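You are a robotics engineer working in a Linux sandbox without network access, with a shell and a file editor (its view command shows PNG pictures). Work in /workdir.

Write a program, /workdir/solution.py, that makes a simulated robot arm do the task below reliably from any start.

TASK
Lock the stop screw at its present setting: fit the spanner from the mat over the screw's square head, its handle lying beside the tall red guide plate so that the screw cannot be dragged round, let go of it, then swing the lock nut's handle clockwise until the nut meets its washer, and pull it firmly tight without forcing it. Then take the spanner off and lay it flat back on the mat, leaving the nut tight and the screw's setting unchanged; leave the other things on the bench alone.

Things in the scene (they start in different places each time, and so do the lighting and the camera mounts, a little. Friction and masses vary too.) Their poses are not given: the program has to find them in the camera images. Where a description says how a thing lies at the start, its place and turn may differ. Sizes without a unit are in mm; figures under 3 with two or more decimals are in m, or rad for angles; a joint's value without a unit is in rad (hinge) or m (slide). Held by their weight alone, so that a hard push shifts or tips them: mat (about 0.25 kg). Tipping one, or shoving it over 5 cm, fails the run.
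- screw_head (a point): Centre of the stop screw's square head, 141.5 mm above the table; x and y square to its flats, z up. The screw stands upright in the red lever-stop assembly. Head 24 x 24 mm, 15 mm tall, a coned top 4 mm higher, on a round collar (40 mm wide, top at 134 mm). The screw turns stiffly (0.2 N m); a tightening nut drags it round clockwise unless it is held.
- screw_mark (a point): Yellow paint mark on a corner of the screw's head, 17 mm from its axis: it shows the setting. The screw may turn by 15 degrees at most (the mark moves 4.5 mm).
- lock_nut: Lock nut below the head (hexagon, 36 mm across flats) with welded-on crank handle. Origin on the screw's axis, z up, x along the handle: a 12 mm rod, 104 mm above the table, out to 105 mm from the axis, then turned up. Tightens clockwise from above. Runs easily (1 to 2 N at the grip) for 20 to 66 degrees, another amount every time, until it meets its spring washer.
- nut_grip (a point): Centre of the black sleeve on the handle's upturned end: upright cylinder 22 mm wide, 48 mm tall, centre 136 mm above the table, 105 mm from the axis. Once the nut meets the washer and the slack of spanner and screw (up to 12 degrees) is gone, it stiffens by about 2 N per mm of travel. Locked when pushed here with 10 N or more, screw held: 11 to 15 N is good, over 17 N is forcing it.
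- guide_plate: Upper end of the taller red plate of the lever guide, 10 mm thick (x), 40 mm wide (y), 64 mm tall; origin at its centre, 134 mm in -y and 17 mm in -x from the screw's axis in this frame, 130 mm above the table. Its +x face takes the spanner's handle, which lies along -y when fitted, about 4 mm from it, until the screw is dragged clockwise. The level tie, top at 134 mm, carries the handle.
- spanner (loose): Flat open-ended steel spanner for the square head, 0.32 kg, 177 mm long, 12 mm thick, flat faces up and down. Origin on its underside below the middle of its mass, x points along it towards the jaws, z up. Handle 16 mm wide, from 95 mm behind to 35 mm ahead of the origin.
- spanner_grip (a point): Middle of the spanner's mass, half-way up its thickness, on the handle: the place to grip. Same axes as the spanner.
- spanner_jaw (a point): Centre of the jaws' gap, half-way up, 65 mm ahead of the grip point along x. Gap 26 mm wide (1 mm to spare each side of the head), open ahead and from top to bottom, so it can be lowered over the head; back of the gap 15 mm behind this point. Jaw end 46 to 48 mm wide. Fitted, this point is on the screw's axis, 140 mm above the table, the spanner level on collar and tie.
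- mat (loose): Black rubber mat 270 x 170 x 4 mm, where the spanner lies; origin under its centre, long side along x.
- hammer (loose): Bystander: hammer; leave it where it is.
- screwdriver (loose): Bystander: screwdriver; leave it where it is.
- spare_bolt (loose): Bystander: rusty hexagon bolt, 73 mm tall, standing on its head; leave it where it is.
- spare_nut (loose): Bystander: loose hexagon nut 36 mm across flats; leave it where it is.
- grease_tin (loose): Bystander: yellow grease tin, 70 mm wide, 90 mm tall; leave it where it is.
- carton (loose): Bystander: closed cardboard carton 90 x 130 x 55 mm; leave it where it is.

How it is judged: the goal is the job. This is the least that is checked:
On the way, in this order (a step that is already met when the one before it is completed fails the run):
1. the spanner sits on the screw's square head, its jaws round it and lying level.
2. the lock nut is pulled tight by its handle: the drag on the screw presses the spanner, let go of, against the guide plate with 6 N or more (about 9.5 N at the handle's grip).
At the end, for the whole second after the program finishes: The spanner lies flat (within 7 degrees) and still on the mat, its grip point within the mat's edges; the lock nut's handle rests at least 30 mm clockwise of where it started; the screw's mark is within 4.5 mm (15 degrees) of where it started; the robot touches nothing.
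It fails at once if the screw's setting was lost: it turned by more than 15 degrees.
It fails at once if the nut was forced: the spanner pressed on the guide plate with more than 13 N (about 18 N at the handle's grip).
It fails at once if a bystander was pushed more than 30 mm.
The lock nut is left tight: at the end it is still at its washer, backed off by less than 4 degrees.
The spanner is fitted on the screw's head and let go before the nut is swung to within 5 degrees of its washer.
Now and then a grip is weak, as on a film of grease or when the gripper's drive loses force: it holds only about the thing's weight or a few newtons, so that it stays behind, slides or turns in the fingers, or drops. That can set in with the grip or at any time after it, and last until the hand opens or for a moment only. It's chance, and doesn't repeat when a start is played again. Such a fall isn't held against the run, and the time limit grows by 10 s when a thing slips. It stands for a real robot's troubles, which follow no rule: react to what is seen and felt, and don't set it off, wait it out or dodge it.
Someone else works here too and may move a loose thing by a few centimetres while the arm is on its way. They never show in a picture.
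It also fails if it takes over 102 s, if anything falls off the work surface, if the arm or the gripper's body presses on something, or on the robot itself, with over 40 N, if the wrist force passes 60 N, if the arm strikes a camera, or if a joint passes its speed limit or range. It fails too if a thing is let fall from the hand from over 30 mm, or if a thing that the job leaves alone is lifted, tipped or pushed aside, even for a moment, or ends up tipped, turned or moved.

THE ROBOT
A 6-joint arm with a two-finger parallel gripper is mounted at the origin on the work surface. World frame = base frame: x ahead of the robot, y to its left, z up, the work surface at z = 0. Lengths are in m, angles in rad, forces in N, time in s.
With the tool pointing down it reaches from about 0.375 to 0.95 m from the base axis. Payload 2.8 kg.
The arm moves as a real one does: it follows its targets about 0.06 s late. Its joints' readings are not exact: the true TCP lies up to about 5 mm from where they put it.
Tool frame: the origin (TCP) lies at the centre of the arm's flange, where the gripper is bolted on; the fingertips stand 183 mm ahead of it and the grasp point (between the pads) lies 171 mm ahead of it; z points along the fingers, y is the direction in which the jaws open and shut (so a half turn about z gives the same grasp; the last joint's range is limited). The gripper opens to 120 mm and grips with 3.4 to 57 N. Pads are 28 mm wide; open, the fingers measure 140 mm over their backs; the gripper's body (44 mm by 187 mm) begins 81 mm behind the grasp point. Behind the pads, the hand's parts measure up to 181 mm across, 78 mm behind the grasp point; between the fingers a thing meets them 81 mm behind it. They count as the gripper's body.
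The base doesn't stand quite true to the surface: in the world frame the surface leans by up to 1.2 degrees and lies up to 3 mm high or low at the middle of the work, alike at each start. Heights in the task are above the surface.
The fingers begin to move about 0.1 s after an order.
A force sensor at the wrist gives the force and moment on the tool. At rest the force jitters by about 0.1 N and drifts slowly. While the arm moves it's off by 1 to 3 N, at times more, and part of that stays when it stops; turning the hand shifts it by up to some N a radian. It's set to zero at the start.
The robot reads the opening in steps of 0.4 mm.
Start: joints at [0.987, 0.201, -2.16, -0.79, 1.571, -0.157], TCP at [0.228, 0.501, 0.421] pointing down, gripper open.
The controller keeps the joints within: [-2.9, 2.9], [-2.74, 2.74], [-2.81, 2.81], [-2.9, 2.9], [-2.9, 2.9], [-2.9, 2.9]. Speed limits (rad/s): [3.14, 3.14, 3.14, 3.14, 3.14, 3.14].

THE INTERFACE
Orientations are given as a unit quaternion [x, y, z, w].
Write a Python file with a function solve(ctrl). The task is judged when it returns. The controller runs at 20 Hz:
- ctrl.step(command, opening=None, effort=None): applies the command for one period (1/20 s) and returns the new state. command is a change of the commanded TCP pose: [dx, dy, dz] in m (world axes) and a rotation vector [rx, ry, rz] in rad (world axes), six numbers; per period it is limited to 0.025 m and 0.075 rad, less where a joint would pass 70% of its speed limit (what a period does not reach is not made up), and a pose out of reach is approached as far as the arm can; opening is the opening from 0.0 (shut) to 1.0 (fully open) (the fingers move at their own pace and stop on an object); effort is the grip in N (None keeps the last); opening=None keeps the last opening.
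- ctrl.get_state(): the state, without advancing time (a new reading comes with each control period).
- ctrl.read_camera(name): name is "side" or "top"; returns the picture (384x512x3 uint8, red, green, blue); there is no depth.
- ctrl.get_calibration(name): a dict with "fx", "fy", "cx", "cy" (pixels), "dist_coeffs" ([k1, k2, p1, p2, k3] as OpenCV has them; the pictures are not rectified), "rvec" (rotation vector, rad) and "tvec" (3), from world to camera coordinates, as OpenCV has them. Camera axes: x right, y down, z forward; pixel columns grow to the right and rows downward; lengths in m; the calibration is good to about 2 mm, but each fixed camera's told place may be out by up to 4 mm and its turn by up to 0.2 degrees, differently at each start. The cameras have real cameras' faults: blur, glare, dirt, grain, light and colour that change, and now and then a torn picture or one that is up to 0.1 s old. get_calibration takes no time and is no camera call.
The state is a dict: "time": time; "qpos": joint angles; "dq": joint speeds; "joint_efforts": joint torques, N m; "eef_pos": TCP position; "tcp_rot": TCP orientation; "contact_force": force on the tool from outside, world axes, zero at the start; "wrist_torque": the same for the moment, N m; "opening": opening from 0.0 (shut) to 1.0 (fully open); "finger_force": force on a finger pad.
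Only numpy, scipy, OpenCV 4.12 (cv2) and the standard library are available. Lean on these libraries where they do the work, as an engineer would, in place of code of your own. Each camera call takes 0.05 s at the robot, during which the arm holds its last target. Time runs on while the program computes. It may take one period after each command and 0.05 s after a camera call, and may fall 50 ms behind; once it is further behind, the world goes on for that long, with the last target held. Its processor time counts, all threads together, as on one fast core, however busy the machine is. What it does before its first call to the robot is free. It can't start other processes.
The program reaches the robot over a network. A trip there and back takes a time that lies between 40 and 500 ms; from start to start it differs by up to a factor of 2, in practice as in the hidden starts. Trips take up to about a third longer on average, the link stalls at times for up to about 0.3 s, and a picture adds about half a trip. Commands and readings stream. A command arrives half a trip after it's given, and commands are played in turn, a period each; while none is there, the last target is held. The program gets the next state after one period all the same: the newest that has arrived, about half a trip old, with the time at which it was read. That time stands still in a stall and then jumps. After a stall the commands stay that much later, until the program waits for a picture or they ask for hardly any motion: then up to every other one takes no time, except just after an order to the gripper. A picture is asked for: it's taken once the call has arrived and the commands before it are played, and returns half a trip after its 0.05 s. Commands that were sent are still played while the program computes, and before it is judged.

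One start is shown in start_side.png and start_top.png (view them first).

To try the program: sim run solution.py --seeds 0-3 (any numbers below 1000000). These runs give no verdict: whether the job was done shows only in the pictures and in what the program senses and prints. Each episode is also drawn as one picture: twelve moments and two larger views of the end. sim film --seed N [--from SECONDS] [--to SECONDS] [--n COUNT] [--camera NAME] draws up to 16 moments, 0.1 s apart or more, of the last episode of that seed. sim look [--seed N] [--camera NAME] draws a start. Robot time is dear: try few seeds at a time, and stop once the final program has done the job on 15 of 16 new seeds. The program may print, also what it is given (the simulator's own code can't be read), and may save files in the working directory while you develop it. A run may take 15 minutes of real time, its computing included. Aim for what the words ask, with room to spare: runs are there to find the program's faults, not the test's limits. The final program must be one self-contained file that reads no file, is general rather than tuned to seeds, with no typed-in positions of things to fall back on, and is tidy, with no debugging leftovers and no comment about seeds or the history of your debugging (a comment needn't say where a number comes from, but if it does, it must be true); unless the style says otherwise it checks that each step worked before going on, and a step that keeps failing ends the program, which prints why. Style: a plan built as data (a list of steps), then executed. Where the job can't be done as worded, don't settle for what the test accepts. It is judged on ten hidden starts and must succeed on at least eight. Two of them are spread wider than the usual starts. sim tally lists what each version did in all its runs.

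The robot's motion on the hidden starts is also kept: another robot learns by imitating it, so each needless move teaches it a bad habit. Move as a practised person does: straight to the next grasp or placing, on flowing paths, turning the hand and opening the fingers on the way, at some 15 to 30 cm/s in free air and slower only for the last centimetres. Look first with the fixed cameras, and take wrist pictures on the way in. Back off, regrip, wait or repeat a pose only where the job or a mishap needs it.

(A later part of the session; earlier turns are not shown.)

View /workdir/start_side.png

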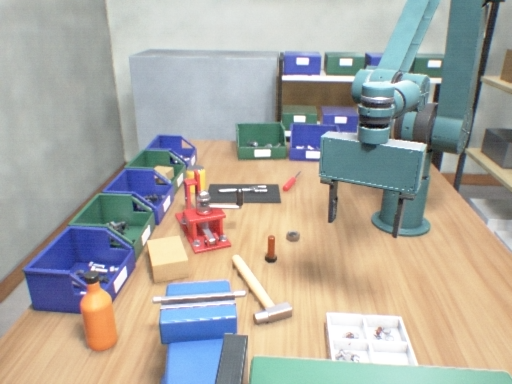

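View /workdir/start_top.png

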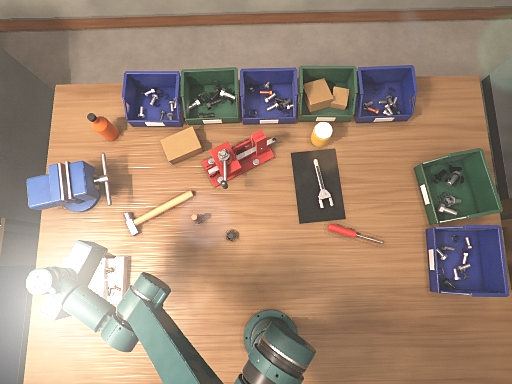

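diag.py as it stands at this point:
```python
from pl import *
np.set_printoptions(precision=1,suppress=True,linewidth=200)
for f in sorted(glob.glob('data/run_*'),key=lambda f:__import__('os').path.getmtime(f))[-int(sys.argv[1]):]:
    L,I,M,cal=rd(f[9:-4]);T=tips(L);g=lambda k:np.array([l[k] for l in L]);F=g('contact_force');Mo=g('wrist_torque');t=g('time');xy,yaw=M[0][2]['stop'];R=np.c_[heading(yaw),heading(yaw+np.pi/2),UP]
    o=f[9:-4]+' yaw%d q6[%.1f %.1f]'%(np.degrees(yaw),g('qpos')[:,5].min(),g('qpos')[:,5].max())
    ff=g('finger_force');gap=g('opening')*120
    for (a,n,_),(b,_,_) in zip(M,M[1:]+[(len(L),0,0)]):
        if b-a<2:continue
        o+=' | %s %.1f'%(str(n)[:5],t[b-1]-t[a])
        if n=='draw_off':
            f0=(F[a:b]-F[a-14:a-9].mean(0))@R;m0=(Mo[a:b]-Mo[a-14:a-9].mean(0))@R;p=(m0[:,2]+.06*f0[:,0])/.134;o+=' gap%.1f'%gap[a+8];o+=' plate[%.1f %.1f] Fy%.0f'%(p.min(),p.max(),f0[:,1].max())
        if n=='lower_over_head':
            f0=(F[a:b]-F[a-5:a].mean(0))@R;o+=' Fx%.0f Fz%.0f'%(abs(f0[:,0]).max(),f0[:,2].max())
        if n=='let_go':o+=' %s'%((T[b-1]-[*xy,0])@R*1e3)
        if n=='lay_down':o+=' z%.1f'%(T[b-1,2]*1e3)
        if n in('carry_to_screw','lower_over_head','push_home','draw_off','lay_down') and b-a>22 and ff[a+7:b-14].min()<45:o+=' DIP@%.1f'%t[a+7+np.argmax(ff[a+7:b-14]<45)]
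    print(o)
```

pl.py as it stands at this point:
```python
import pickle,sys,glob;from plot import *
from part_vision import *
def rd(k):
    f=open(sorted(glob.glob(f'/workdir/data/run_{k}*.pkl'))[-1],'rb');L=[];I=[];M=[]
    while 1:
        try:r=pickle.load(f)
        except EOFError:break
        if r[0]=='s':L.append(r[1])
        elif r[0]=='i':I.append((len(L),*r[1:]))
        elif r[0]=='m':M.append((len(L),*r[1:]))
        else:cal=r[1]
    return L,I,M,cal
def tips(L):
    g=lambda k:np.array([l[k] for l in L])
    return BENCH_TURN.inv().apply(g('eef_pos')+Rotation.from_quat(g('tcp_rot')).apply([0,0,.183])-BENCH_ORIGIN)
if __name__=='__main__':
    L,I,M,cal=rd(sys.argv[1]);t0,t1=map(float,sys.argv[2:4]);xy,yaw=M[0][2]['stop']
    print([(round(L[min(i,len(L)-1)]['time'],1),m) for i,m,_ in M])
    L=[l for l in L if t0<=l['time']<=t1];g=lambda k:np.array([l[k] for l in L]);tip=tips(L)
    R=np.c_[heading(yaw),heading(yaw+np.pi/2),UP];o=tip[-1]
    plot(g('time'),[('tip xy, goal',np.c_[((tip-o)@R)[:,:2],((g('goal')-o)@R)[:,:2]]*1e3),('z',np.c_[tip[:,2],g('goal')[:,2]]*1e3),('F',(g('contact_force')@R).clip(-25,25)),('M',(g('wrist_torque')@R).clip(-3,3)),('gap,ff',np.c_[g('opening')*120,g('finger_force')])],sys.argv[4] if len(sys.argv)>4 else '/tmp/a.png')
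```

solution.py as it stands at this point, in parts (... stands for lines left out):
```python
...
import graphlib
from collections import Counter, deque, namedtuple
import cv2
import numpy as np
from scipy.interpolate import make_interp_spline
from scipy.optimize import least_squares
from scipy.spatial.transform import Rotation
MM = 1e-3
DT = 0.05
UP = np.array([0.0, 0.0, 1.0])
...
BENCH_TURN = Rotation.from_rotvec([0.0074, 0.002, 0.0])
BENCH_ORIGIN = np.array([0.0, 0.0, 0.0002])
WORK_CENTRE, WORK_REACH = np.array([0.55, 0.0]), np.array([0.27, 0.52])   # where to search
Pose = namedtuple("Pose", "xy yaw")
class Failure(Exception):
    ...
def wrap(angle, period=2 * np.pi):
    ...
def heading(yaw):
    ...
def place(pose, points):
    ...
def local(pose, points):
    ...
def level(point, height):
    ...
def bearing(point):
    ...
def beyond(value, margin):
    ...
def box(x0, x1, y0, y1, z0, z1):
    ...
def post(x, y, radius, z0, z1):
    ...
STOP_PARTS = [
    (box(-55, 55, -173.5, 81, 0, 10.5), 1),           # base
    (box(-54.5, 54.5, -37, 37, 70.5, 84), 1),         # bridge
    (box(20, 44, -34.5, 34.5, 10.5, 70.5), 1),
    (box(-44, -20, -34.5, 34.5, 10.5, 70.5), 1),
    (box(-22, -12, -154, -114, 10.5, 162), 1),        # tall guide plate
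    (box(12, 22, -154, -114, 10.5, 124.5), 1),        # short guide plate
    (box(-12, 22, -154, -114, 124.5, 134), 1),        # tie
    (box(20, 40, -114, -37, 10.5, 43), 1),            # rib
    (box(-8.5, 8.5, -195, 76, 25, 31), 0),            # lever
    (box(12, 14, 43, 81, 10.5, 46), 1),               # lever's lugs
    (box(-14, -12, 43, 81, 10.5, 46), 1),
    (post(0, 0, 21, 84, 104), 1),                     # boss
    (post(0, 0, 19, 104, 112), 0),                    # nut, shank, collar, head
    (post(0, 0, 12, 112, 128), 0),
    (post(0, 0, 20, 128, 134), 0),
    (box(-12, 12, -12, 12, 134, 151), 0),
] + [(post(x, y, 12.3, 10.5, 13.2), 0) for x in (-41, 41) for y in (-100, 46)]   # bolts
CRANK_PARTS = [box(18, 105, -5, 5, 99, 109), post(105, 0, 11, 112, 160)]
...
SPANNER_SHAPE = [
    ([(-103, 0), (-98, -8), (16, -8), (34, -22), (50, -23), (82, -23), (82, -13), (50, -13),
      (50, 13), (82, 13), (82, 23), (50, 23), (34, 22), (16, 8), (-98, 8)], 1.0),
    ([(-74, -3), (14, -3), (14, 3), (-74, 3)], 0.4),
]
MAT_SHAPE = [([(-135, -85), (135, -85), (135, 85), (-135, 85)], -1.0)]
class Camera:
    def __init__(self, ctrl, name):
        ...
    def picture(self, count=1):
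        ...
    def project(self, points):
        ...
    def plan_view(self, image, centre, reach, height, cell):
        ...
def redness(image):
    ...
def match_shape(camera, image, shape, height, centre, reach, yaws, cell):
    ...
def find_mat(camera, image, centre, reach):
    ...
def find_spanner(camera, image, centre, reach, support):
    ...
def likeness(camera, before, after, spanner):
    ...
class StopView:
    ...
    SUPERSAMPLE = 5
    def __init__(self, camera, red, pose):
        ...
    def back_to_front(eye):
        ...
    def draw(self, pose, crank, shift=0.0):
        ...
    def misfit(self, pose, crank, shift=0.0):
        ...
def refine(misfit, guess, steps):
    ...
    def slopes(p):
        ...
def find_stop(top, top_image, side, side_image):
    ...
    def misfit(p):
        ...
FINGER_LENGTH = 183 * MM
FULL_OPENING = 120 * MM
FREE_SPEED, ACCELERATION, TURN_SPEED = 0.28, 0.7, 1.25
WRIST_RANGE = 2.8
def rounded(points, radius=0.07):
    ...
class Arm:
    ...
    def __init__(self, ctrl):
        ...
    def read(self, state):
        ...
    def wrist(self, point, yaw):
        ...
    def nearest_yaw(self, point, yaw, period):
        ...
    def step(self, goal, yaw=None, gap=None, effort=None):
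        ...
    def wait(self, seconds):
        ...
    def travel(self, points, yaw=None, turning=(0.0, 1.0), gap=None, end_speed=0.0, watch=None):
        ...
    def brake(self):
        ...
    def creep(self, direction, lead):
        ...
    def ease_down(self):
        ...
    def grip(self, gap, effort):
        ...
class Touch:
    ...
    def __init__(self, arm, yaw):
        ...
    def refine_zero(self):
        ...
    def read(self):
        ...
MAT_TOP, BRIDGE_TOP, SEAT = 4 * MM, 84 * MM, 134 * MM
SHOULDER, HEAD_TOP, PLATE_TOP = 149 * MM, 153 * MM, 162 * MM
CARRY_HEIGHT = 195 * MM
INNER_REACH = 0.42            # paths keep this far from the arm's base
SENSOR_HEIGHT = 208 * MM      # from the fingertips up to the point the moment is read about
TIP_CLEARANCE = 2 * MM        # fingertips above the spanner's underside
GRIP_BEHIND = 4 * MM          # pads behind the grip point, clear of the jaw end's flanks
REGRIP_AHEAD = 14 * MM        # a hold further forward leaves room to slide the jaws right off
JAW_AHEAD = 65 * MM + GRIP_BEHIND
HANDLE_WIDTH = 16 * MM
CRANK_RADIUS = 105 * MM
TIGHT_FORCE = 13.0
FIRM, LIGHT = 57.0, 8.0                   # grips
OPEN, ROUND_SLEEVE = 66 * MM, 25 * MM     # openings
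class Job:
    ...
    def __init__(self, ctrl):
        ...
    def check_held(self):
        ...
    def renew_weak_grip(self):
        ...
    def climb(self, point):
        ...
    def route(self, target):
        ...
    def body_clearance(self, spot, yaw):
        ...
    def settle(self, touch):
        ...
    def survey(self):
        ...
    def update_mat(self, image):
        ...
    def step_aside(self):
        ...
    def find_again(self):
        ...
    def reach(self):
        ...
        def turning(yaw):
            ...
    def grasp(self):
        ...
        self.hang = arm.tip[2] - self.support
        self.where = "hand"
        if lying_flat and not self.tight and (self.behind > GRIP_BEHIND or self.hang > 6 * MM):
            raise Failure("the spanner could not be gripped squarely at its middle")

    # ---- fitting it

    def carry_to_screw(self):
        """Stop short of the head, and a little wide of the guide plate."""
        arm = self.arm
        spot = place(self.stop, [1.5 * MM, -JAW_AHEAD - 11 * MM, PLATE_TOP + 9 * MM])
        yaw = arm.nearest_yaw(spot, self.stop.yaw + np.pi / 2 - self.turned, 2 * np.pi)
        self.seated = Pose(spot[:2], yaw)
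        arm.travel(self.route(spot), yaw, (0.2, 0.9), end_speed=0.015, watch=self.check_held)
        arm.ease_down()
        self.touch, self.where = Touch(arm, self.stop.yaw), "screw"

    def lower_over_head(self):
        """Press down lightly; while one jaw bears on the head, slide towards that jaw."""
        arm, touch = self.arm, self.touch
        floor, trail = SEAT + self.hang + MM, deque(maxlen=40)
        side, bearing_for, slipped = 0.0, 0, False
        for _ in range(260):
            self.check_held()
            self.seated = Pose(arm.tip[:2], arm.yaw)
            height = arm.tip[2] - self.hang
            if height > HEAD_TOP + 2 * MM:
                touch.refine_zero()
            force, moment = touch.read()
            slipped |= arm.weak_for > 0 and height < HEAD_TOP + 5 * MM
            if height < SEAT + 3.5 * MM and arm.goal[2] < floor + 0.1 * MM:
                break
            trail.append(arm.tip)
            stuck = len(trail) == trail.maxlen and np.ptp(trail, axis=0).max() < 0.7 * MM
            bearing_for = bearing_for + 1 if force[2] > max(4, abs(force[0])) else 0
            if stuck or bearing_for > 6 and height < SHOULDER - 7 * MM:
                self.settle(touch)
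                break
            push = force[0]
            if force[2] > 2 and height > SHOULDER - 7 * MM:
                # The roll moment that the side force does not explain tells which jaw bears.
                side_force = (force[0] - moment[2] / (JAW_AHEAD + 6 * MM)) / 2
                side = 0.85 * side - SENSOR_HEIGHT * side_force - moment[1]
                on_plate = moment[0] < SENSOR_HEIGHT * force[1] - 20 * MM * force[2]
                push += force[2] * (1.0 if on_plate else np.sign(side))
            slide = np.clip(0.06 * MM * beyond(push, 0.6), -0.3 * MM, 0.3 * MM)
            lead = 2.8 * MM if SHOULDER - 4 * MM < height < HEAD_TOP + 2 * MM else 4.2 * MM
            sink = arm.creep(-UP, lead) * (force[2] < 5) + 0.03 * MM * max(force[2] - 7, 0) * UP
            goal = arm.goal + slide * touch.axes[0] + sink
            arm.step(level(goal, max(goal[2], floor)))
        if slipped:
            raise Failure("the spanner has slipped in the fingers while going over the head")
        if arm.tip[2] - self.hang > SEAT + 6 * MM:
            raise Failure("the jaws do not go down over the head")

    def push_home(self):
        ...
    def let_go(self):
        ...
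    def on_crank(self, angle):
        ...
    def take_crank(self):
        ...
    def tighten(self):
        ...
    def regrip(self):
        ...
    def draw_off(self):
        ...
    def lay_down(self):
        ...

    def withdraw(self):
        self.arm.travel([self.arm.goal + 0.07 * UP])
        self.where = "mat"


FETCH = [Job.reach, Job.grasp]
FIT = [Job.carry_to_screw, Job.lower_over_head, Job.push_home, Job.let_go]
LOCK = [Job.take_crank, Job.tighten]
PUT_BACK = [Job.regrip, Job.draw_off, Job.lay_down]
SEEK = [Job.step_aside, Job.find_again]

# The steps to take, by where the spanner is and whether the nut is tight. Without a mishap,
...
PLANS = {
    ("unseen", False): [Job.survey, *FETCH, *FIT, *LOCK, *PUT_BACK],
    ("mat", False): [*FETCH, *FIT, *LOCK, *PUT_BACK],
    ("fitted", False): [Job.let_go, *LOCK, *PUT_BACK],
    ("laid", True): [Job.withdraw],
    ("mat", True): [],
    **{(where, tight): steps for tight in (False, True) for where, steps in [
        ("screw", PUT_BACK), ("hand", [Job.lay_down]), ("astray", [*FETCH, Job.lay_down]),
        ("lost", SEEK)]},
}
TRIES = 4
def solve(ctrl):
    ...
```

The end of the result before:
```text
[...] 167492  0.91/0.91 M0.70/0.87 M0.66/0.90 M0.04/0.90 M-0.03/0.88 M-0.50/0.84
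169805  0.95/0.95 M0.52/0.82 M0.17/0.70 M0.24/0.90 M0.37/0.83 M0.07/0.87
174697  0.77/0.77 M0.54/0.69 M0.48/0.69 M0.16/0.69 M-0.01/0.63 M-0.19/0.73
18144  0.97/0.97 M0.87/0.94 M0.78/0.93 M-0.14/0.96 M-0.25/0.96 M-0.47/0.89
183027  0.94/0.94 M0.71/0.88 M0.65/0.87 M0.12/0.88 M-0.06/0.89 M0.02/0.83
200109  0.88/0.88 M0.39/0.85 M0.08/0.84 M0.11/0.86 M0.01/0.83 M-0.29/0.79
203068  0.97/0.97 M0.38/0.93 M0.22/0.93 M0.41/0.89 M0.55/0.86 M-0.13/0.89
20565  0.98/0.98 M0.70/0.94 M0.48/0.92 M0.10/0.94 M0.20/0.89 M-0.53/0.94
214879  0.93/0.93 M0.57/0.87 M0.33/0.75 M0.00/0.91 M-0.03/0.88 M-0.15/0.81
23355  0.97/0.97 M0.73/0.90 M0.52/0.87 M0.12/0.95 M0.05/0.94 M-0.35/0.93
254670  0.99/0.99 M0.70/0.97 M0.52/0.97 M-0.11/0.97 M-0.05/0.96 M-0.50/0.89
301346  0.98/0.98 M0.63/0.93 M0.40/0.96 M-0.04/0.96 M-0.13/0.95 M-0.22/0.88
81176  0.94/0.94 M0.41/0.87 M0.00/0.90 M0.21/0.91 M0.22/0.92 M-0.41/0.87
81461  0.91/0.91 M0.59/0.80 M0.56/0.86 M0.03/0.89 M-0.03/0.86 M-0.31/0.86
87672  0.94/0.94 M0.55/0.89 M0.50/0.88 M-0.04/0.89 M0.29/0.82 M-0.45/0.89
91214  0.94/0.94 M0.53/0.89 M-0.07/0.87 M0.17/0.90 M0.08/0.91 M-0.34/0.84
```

```bash
cd /workdir; cat > part_inj.py <<'E'
def _inj(name,f):
    old=getattr(Job,name);done=[]
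    def new(j):
        if not done:
            done.append(1);return f(j,old)
        return old(j)
    new.__name__=name;new.__code__=new.__code__.replace(co_name=name)
    for p in PLANS.values():p[:]=[new if x is old else x for x in p]
def misaim(dx,dy):
    def f(j,old):
        st=j.stop;j.stop=Pose(place(st,[dx*MM,dy*MM,0])[:2],st.yaw);old(j);j.stop=st
    return f
def drop_over(j,old):
    a=j.arm;a.travel([level(a.goal,.160)+.003*heading(j.stop.yaw)]);a.grip(.03,FIRM);a.travel([level(a.goal,.19)]);a.grip(0,FIRM);j.last_held=level(a.goal,.16);j.check_held()
def drop_bench(loc,dyaw,z):
    def f(j,old):
        a=j.arm;spot=place(j.stop,[*loc,z]);a.travel(j.route(spot),a.nearest_yaw(spot,j.stop.yaw+dyaw,np.pi));a.grip(.03,FIRM);a.travel([level(a.goal,.195)]);a.grip(0,FIRM);j.last_held=a.tip;j.check_held()
    return f
def stale(j,old):
    j.spanner=Pose(j.spanner.xy+[.02,.02],j.spanner.yaw+.1);j.side_image=np.roll(j.side_image,(2,-6),(0,1));old(j)
_s2=solve
def solve(c):
    k=int(abs(c.get_calibration('top')['tvec'][0])*1e7)
    T=eval(open('/workdir/data/inject.txt').read())
    if k in T:_inj(*T[k])
    _s2(c)
E
cat > data/inject.txt <<'E'
{167492:('carry_to_screw',misaim(-9,0)), 127729:('carry_to_screw',misaim(6,13)), 111527:('lower_over_head',drop_over), 81461:('carry_to_screw',drop_bench([.13,-.12],1.2,.02)), 169805:('reach',stale)}
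E
cat > goi.sh <<'E'
cat part_vision.py part_arm.py part_job.py > solution.py; cat solution.py part_log.py part_inj.py > inj.py; sim run inj.py --seeds $1
E
bash goi.sh 3,4,5,7,10; python3 diag.py 5
```

```text
seed 3: ran (33.31 s, 0.32 s of it while the program computed)
  peaks (forces smoothed over 0.04 s; joint_speed as a share of its limit): {'wrist_N': 21.57, 'joint_speed': 0.51}
  printed:
    KEY 167492_25516
    spanner 0.93 [ 511.75 -207.75] 195 0.004
    nut swung 40 degrees, pulled with 12.7 N
    done
seed 4: ran (43.56 s, 0.34 s of it while the program computed)
  peaks (forces smoothed over 0.04 s; joint_speed as a share of its limit): {'wrist_N': 33.06, 'joint_speed': 0.35}
  printed:
    KEY 127729_25516
    spanner 0.94 [ 541.75 -184.75] -2 0.004
    carry_to_screw: the spanner has slipped out of the fingers
    carry_to_screw: the spanner has slipped out of the fingers
    nut swung 39 degrees, pulled with 12.9 N
    done
seed 5: ran (70.57 s, 1.68 s of it while the program computed)
  peaks (forces smoothed over 0.04 s; joint_speed as a share of its limit): {'wrist_N': 25.18, 'joint_speed': 0.29}
  printed:
    KEY 81461_25516
    spanner 0.93 [ 484.25 -254.25] 342 0.004
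    carry_to_screw: the spanner has slipped out of the fingers
    spanner 0.74 [566.75  56.04] 55 0.0
    spanner 0.66 [546.39  53.88] 55 0.084
    spanner 0.60 [534.39  50.88] 55 0.134
    spanner 0.92 [ 508.75 -290.51] 354 0.0
    spanner 0.47 [388.89 208.38] 269 0.084
    spanner 0.45 [526.39 245.88] 336 0.134
    carry_to_screw: the spanner has slipped out of the fingers
    nut swung 34 degrees, pulled with 12.9 N
    done
seed 7: ran (56.7 s, 1.02 s of it while the program computed)
  peaks (forces smoothed over 0.04 s; joint_speed as a share of its limit): {'wrist_N': 23.49, 'joint_speed': 0.36}
  printed:
    KEY 111527_25517
    spanner 0.93 [ 495.25 -247.25] 334 0.004
    lower_over_head: the spanner has slipped out of the fingers
    spanner 0.93 [ 511.84 -250.61] 0 0.0
    spanner 0.44 [573.44 100.13] 110 0.084
    spanner 0.44 [558.94  78.63] 104 0.134
    nut swung 66 degrees, pulled with 12.8 N
    done
seed 10: ran (44.72 s, 0.96 s of it while the program computed)
  peaks (forces smoothed over 0.04 s; joint_speed as a share of its limit): {'wrist_N': 23.9, 'joint_speed': 0.53}
  printed:
    KEY 169805_25542
    spanner 0.94 [ 495.75 -300.25] 169 0.004
    reach: the spanner has been moved
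    spanner 0.92 [ 496.98 -301.87] 169 0.0
    spanner 0.54 [547.68  42.13] 55 0.084
    spanner 0.53 [535.68  38.13] 55 0.134
    nut swung 43 degrees, pulled with 13.0 N
    done
seed 3 drawn, picture: /workdir/pics/film_53_3.png
seed 4 drawn, picture: /workdir/pics/film_53_4.png
seed 5 drawn, picture: /workdir/pics/film_53_5.png
seed 7 drawn, picture: /workdir/pics/film_53_7.png
seed 10 drawn, picture: /workdir/pics/film_53_10.png
5 run
167492_25516 yaw0 q6[-0.8 2.5] | reach 3.5 | grasp 2.3 | carry 2.9 | lower 4.8 Fx7 Fz15 | push_ 1.1 | let_g 0.5 [ -1.  -64.8 137.9] | take_ 2.1 | tight 3.1 | regri 2.3 | draw_ 1.8 gap15.7 plate[-2.4 3.6] Fy18 | lay_d 4.5 z4.8 | withd 0.6
111527_25517 yaw7 q6[-2.8 0.1] | reach 3.5 | grasp 2.2 | carry 3.2 | lower 1.7 Fx1 Fz4 DIP@11.3 | regri 2.2 | draw_ 1.5 gap15.7 plate[-1.6 0.9] Fy7 | lay_d 4.8 z4.6 | step_ 2.4 | reach 2.1 | grasp 2.2 | carry 2.9 | lower 3.4 Fx6 Fz7 | push_ 1.1 | let_g 0.5 [  4.2 -60.6 139.6] | take_ 2.4 | tight 4.4 | regri 2.4 | draw_ 2.0 gap15.7 plate[-3.5 7.0] Fy19 | lay_d 4.8 z5.3 | withd 0.6
127729_25516 yaw-2 q6[-2.1 -0.2] | reach 3.5 | grasp 2.0 | carry 0.5 | None 0.3 | reach 0.6 | grasp 2.2 | carry 0.3 | None 0.3 | reach 0.2 | grasp 2.1 | carry 2.8 | lower 5.9 Fx10 Fz10 | push_ 0.9 | let_g 0.4 [  2.2 -62.3 138.6] | take_ 2.1 | tight 4.1 | regri 2.3 | draw_ 3.0 gap15.7 plate[-6.5 6.1] Fy27 | lay_d 4.8 z6.3 | withd 0.6
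169805_25542 yaw-28 q6[-0.6 2.4] | reach 3.8 | None 0.1 | step_ 2.3 | reach 2.2 | grasp 2.7 | carry 3.0 | lower 4.2 Fx3 Fz8 | push_ 1.3 | let_g 0.5 [ -0.1 -65.5 137.1] | take_ 2.2 | tight 3.7 | regri 2.5 | draw_ 3.2 gap15.7 plate[-5.8 5.4] Fy19 | lay_d 4.7 z5.7 | withd 0.6
81461_25516 yaw-13 q6[-1.6 0.2] | reach 3.5 | grasp 2.6 | carry 4.6 DIP@11.2 | step_ 2.4 | reach 2.2 | grasp 5.1 | lay_d 4.9 z13.6 DIP@29.1 | step_ 2.3 | reach 2.1 | grasp 2.7 | carry 0.4 | None 0.3 | reach 0.5 | grasp 2.5 | carry 2.9 | lower 3.9 Fx7 Fz9 | push_ 1.1 | let_g 0.5 [  2.  -65.6 138. ] | take_ 2.3 | tight 3.2 | regri 2.4 | draw_ 2.7 gap15.7 plate[-2.2 1.0] Fy18 | lay_d 5.0 z4.4 | withd 0.6
```

```bash
cd /workdir; python3 pl.py 127729_ 5 17 /tmp/a.png; sim film --seed 5 --from 11 --to 31 --n 12 --camera top
```

View /tmp/a.png

```text
[(1.4, 'reach'), (5.3, 'grasp'), (7.4, 'carry_to_screw'), (7.9, None), (8.3, 'reach'), (9.1, 'grasp'), (11.4, 'carry_to_screw'), (11.7, None), (12.1, 'reach'), (12.6, 'grasp'), (14.7, 'carry_to_screw'), (17.5, 'lower_over_head'), (23.5, 'push_home'), (24.4, 'let_go'), (24.9, 'take_crank'), (27.1, 'tighten'), (31.3, 'regrip'), (33.6, 'draw_off'), (36.7, 'lay_down'), (41.5, 'withdraw')]
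picture: /workdir/pics/part_2_5.png
```

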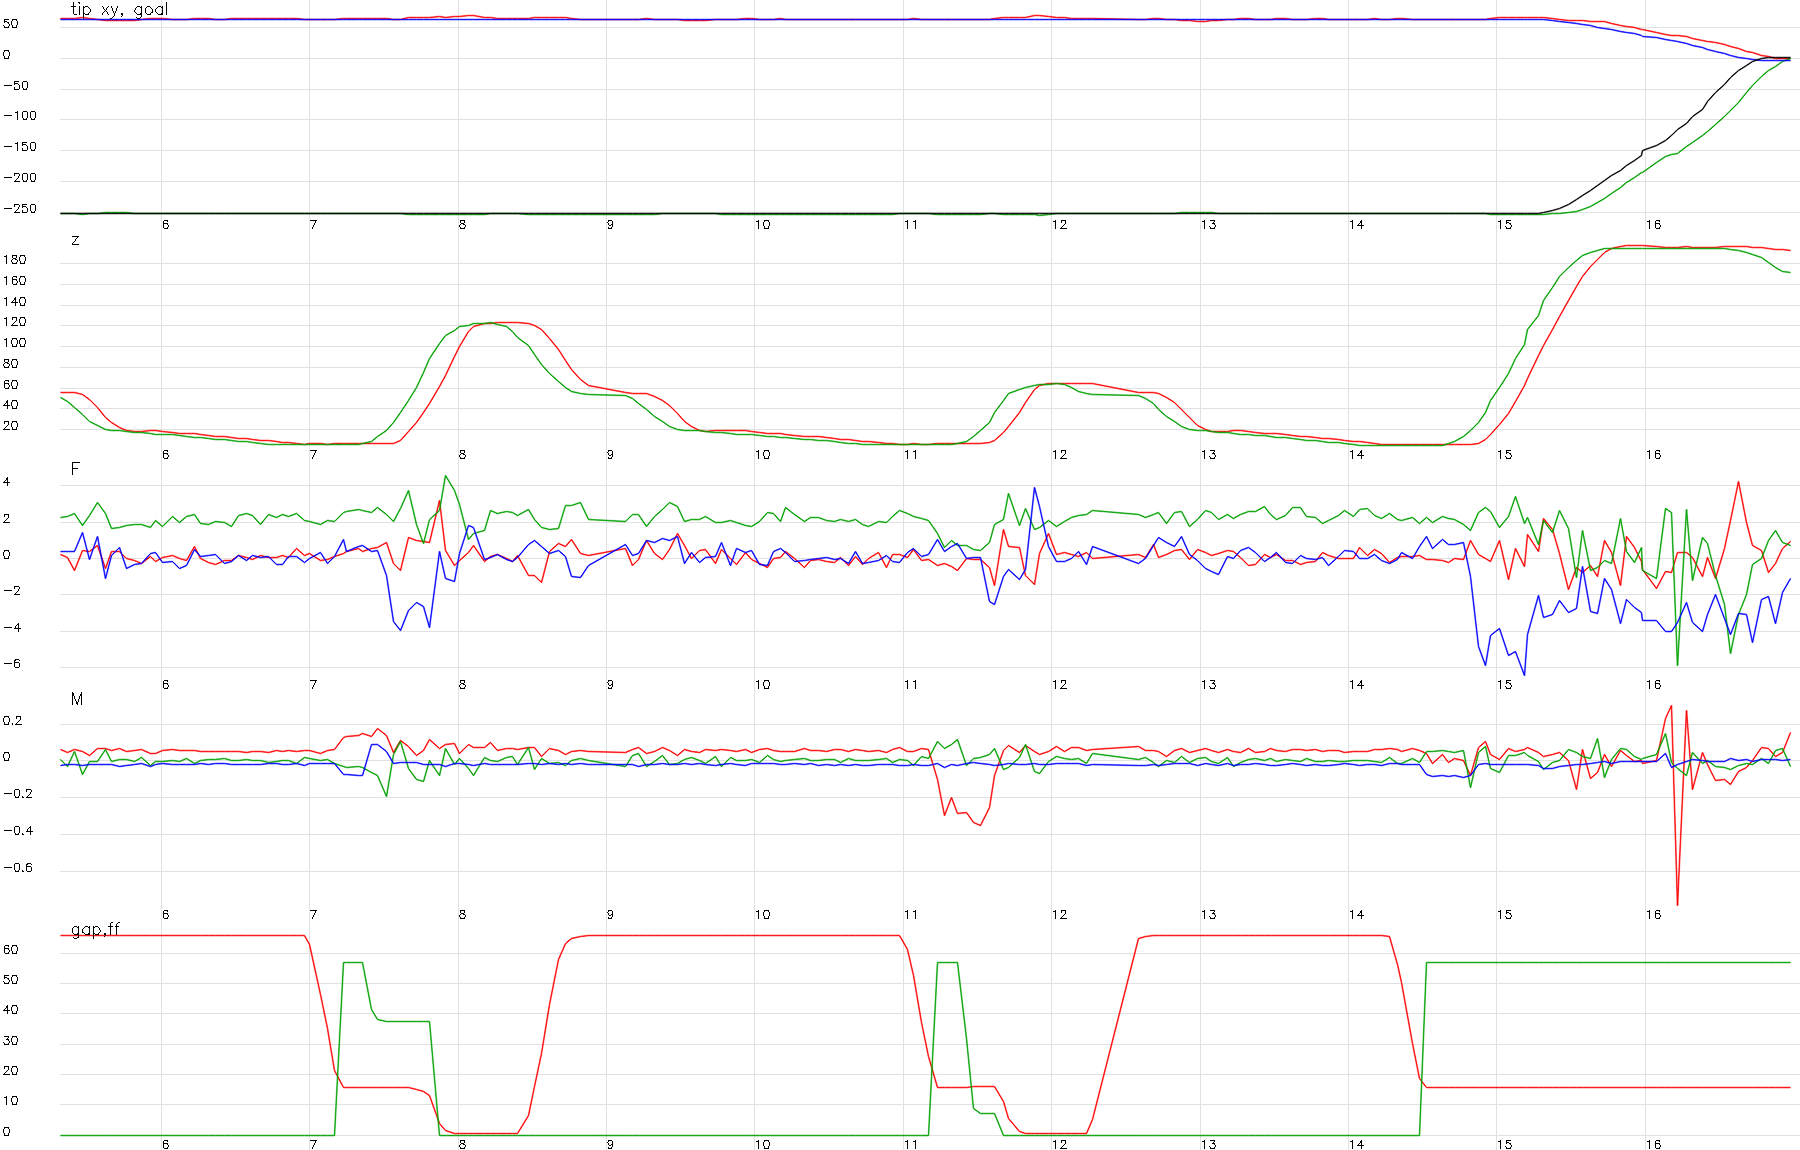

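View /workdir/pics/part_2_5.png

```bash
cd /workdir; python3 pl.py 81461_ 17 32 /tmp/a.png
```

View /tmp/a.png

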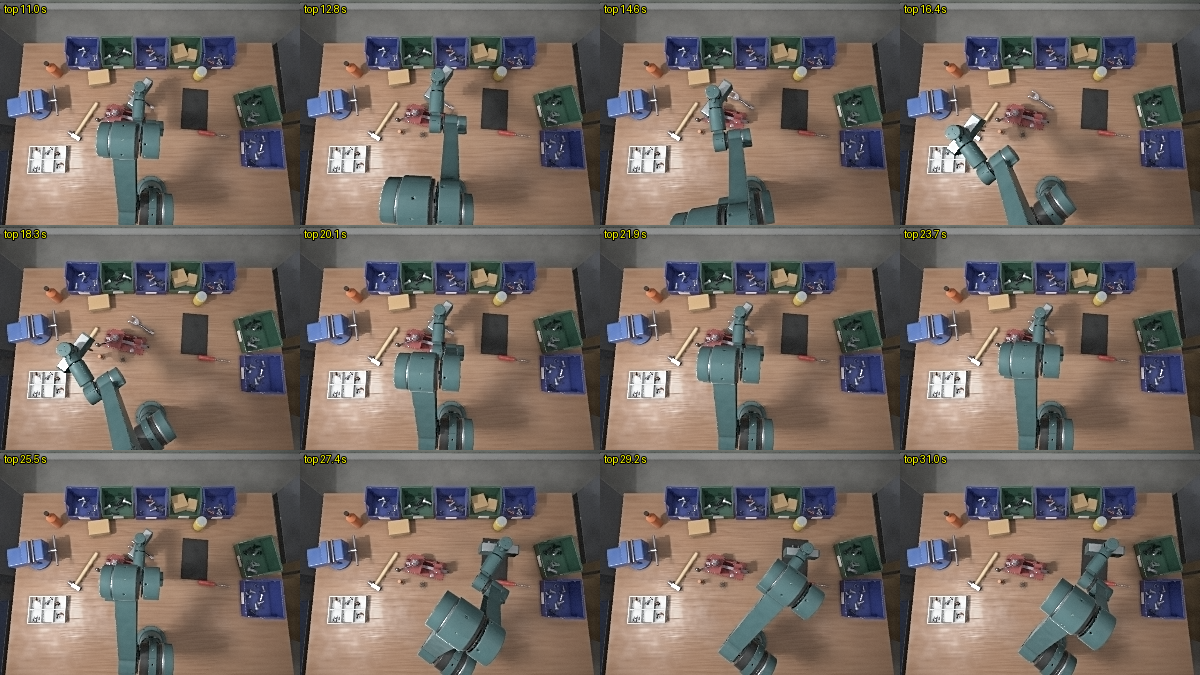

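```text
[(1.9, 'reach'), (5.7, 'grasp'), (8.4, 'carry_to_screw'), (13.1, 'step_aside'), (17.8, 'reach'), (20.1, 'grasp'), (25.3, 'lay_down'), (30.2, 'step_aside'), (34.8, 'reach'), (37.2, 'grasp'), (40.0, 'carry_to_screw'), (40.4, None), (40.8, 'reach'), (41.5, 'grasp'), (44.1, 'carry_to_screw'), (47.1, 'lower_over_head'), (51.0, 'push_home'), (52.2, 'let_go'), (52.7, 'take_crank'), (55.0, 'tighten'), (58.3, 'regrip'), (60.7, 'draw_off'), (63.4, 'lay_down'), (68.5, 'withdraw')]
```

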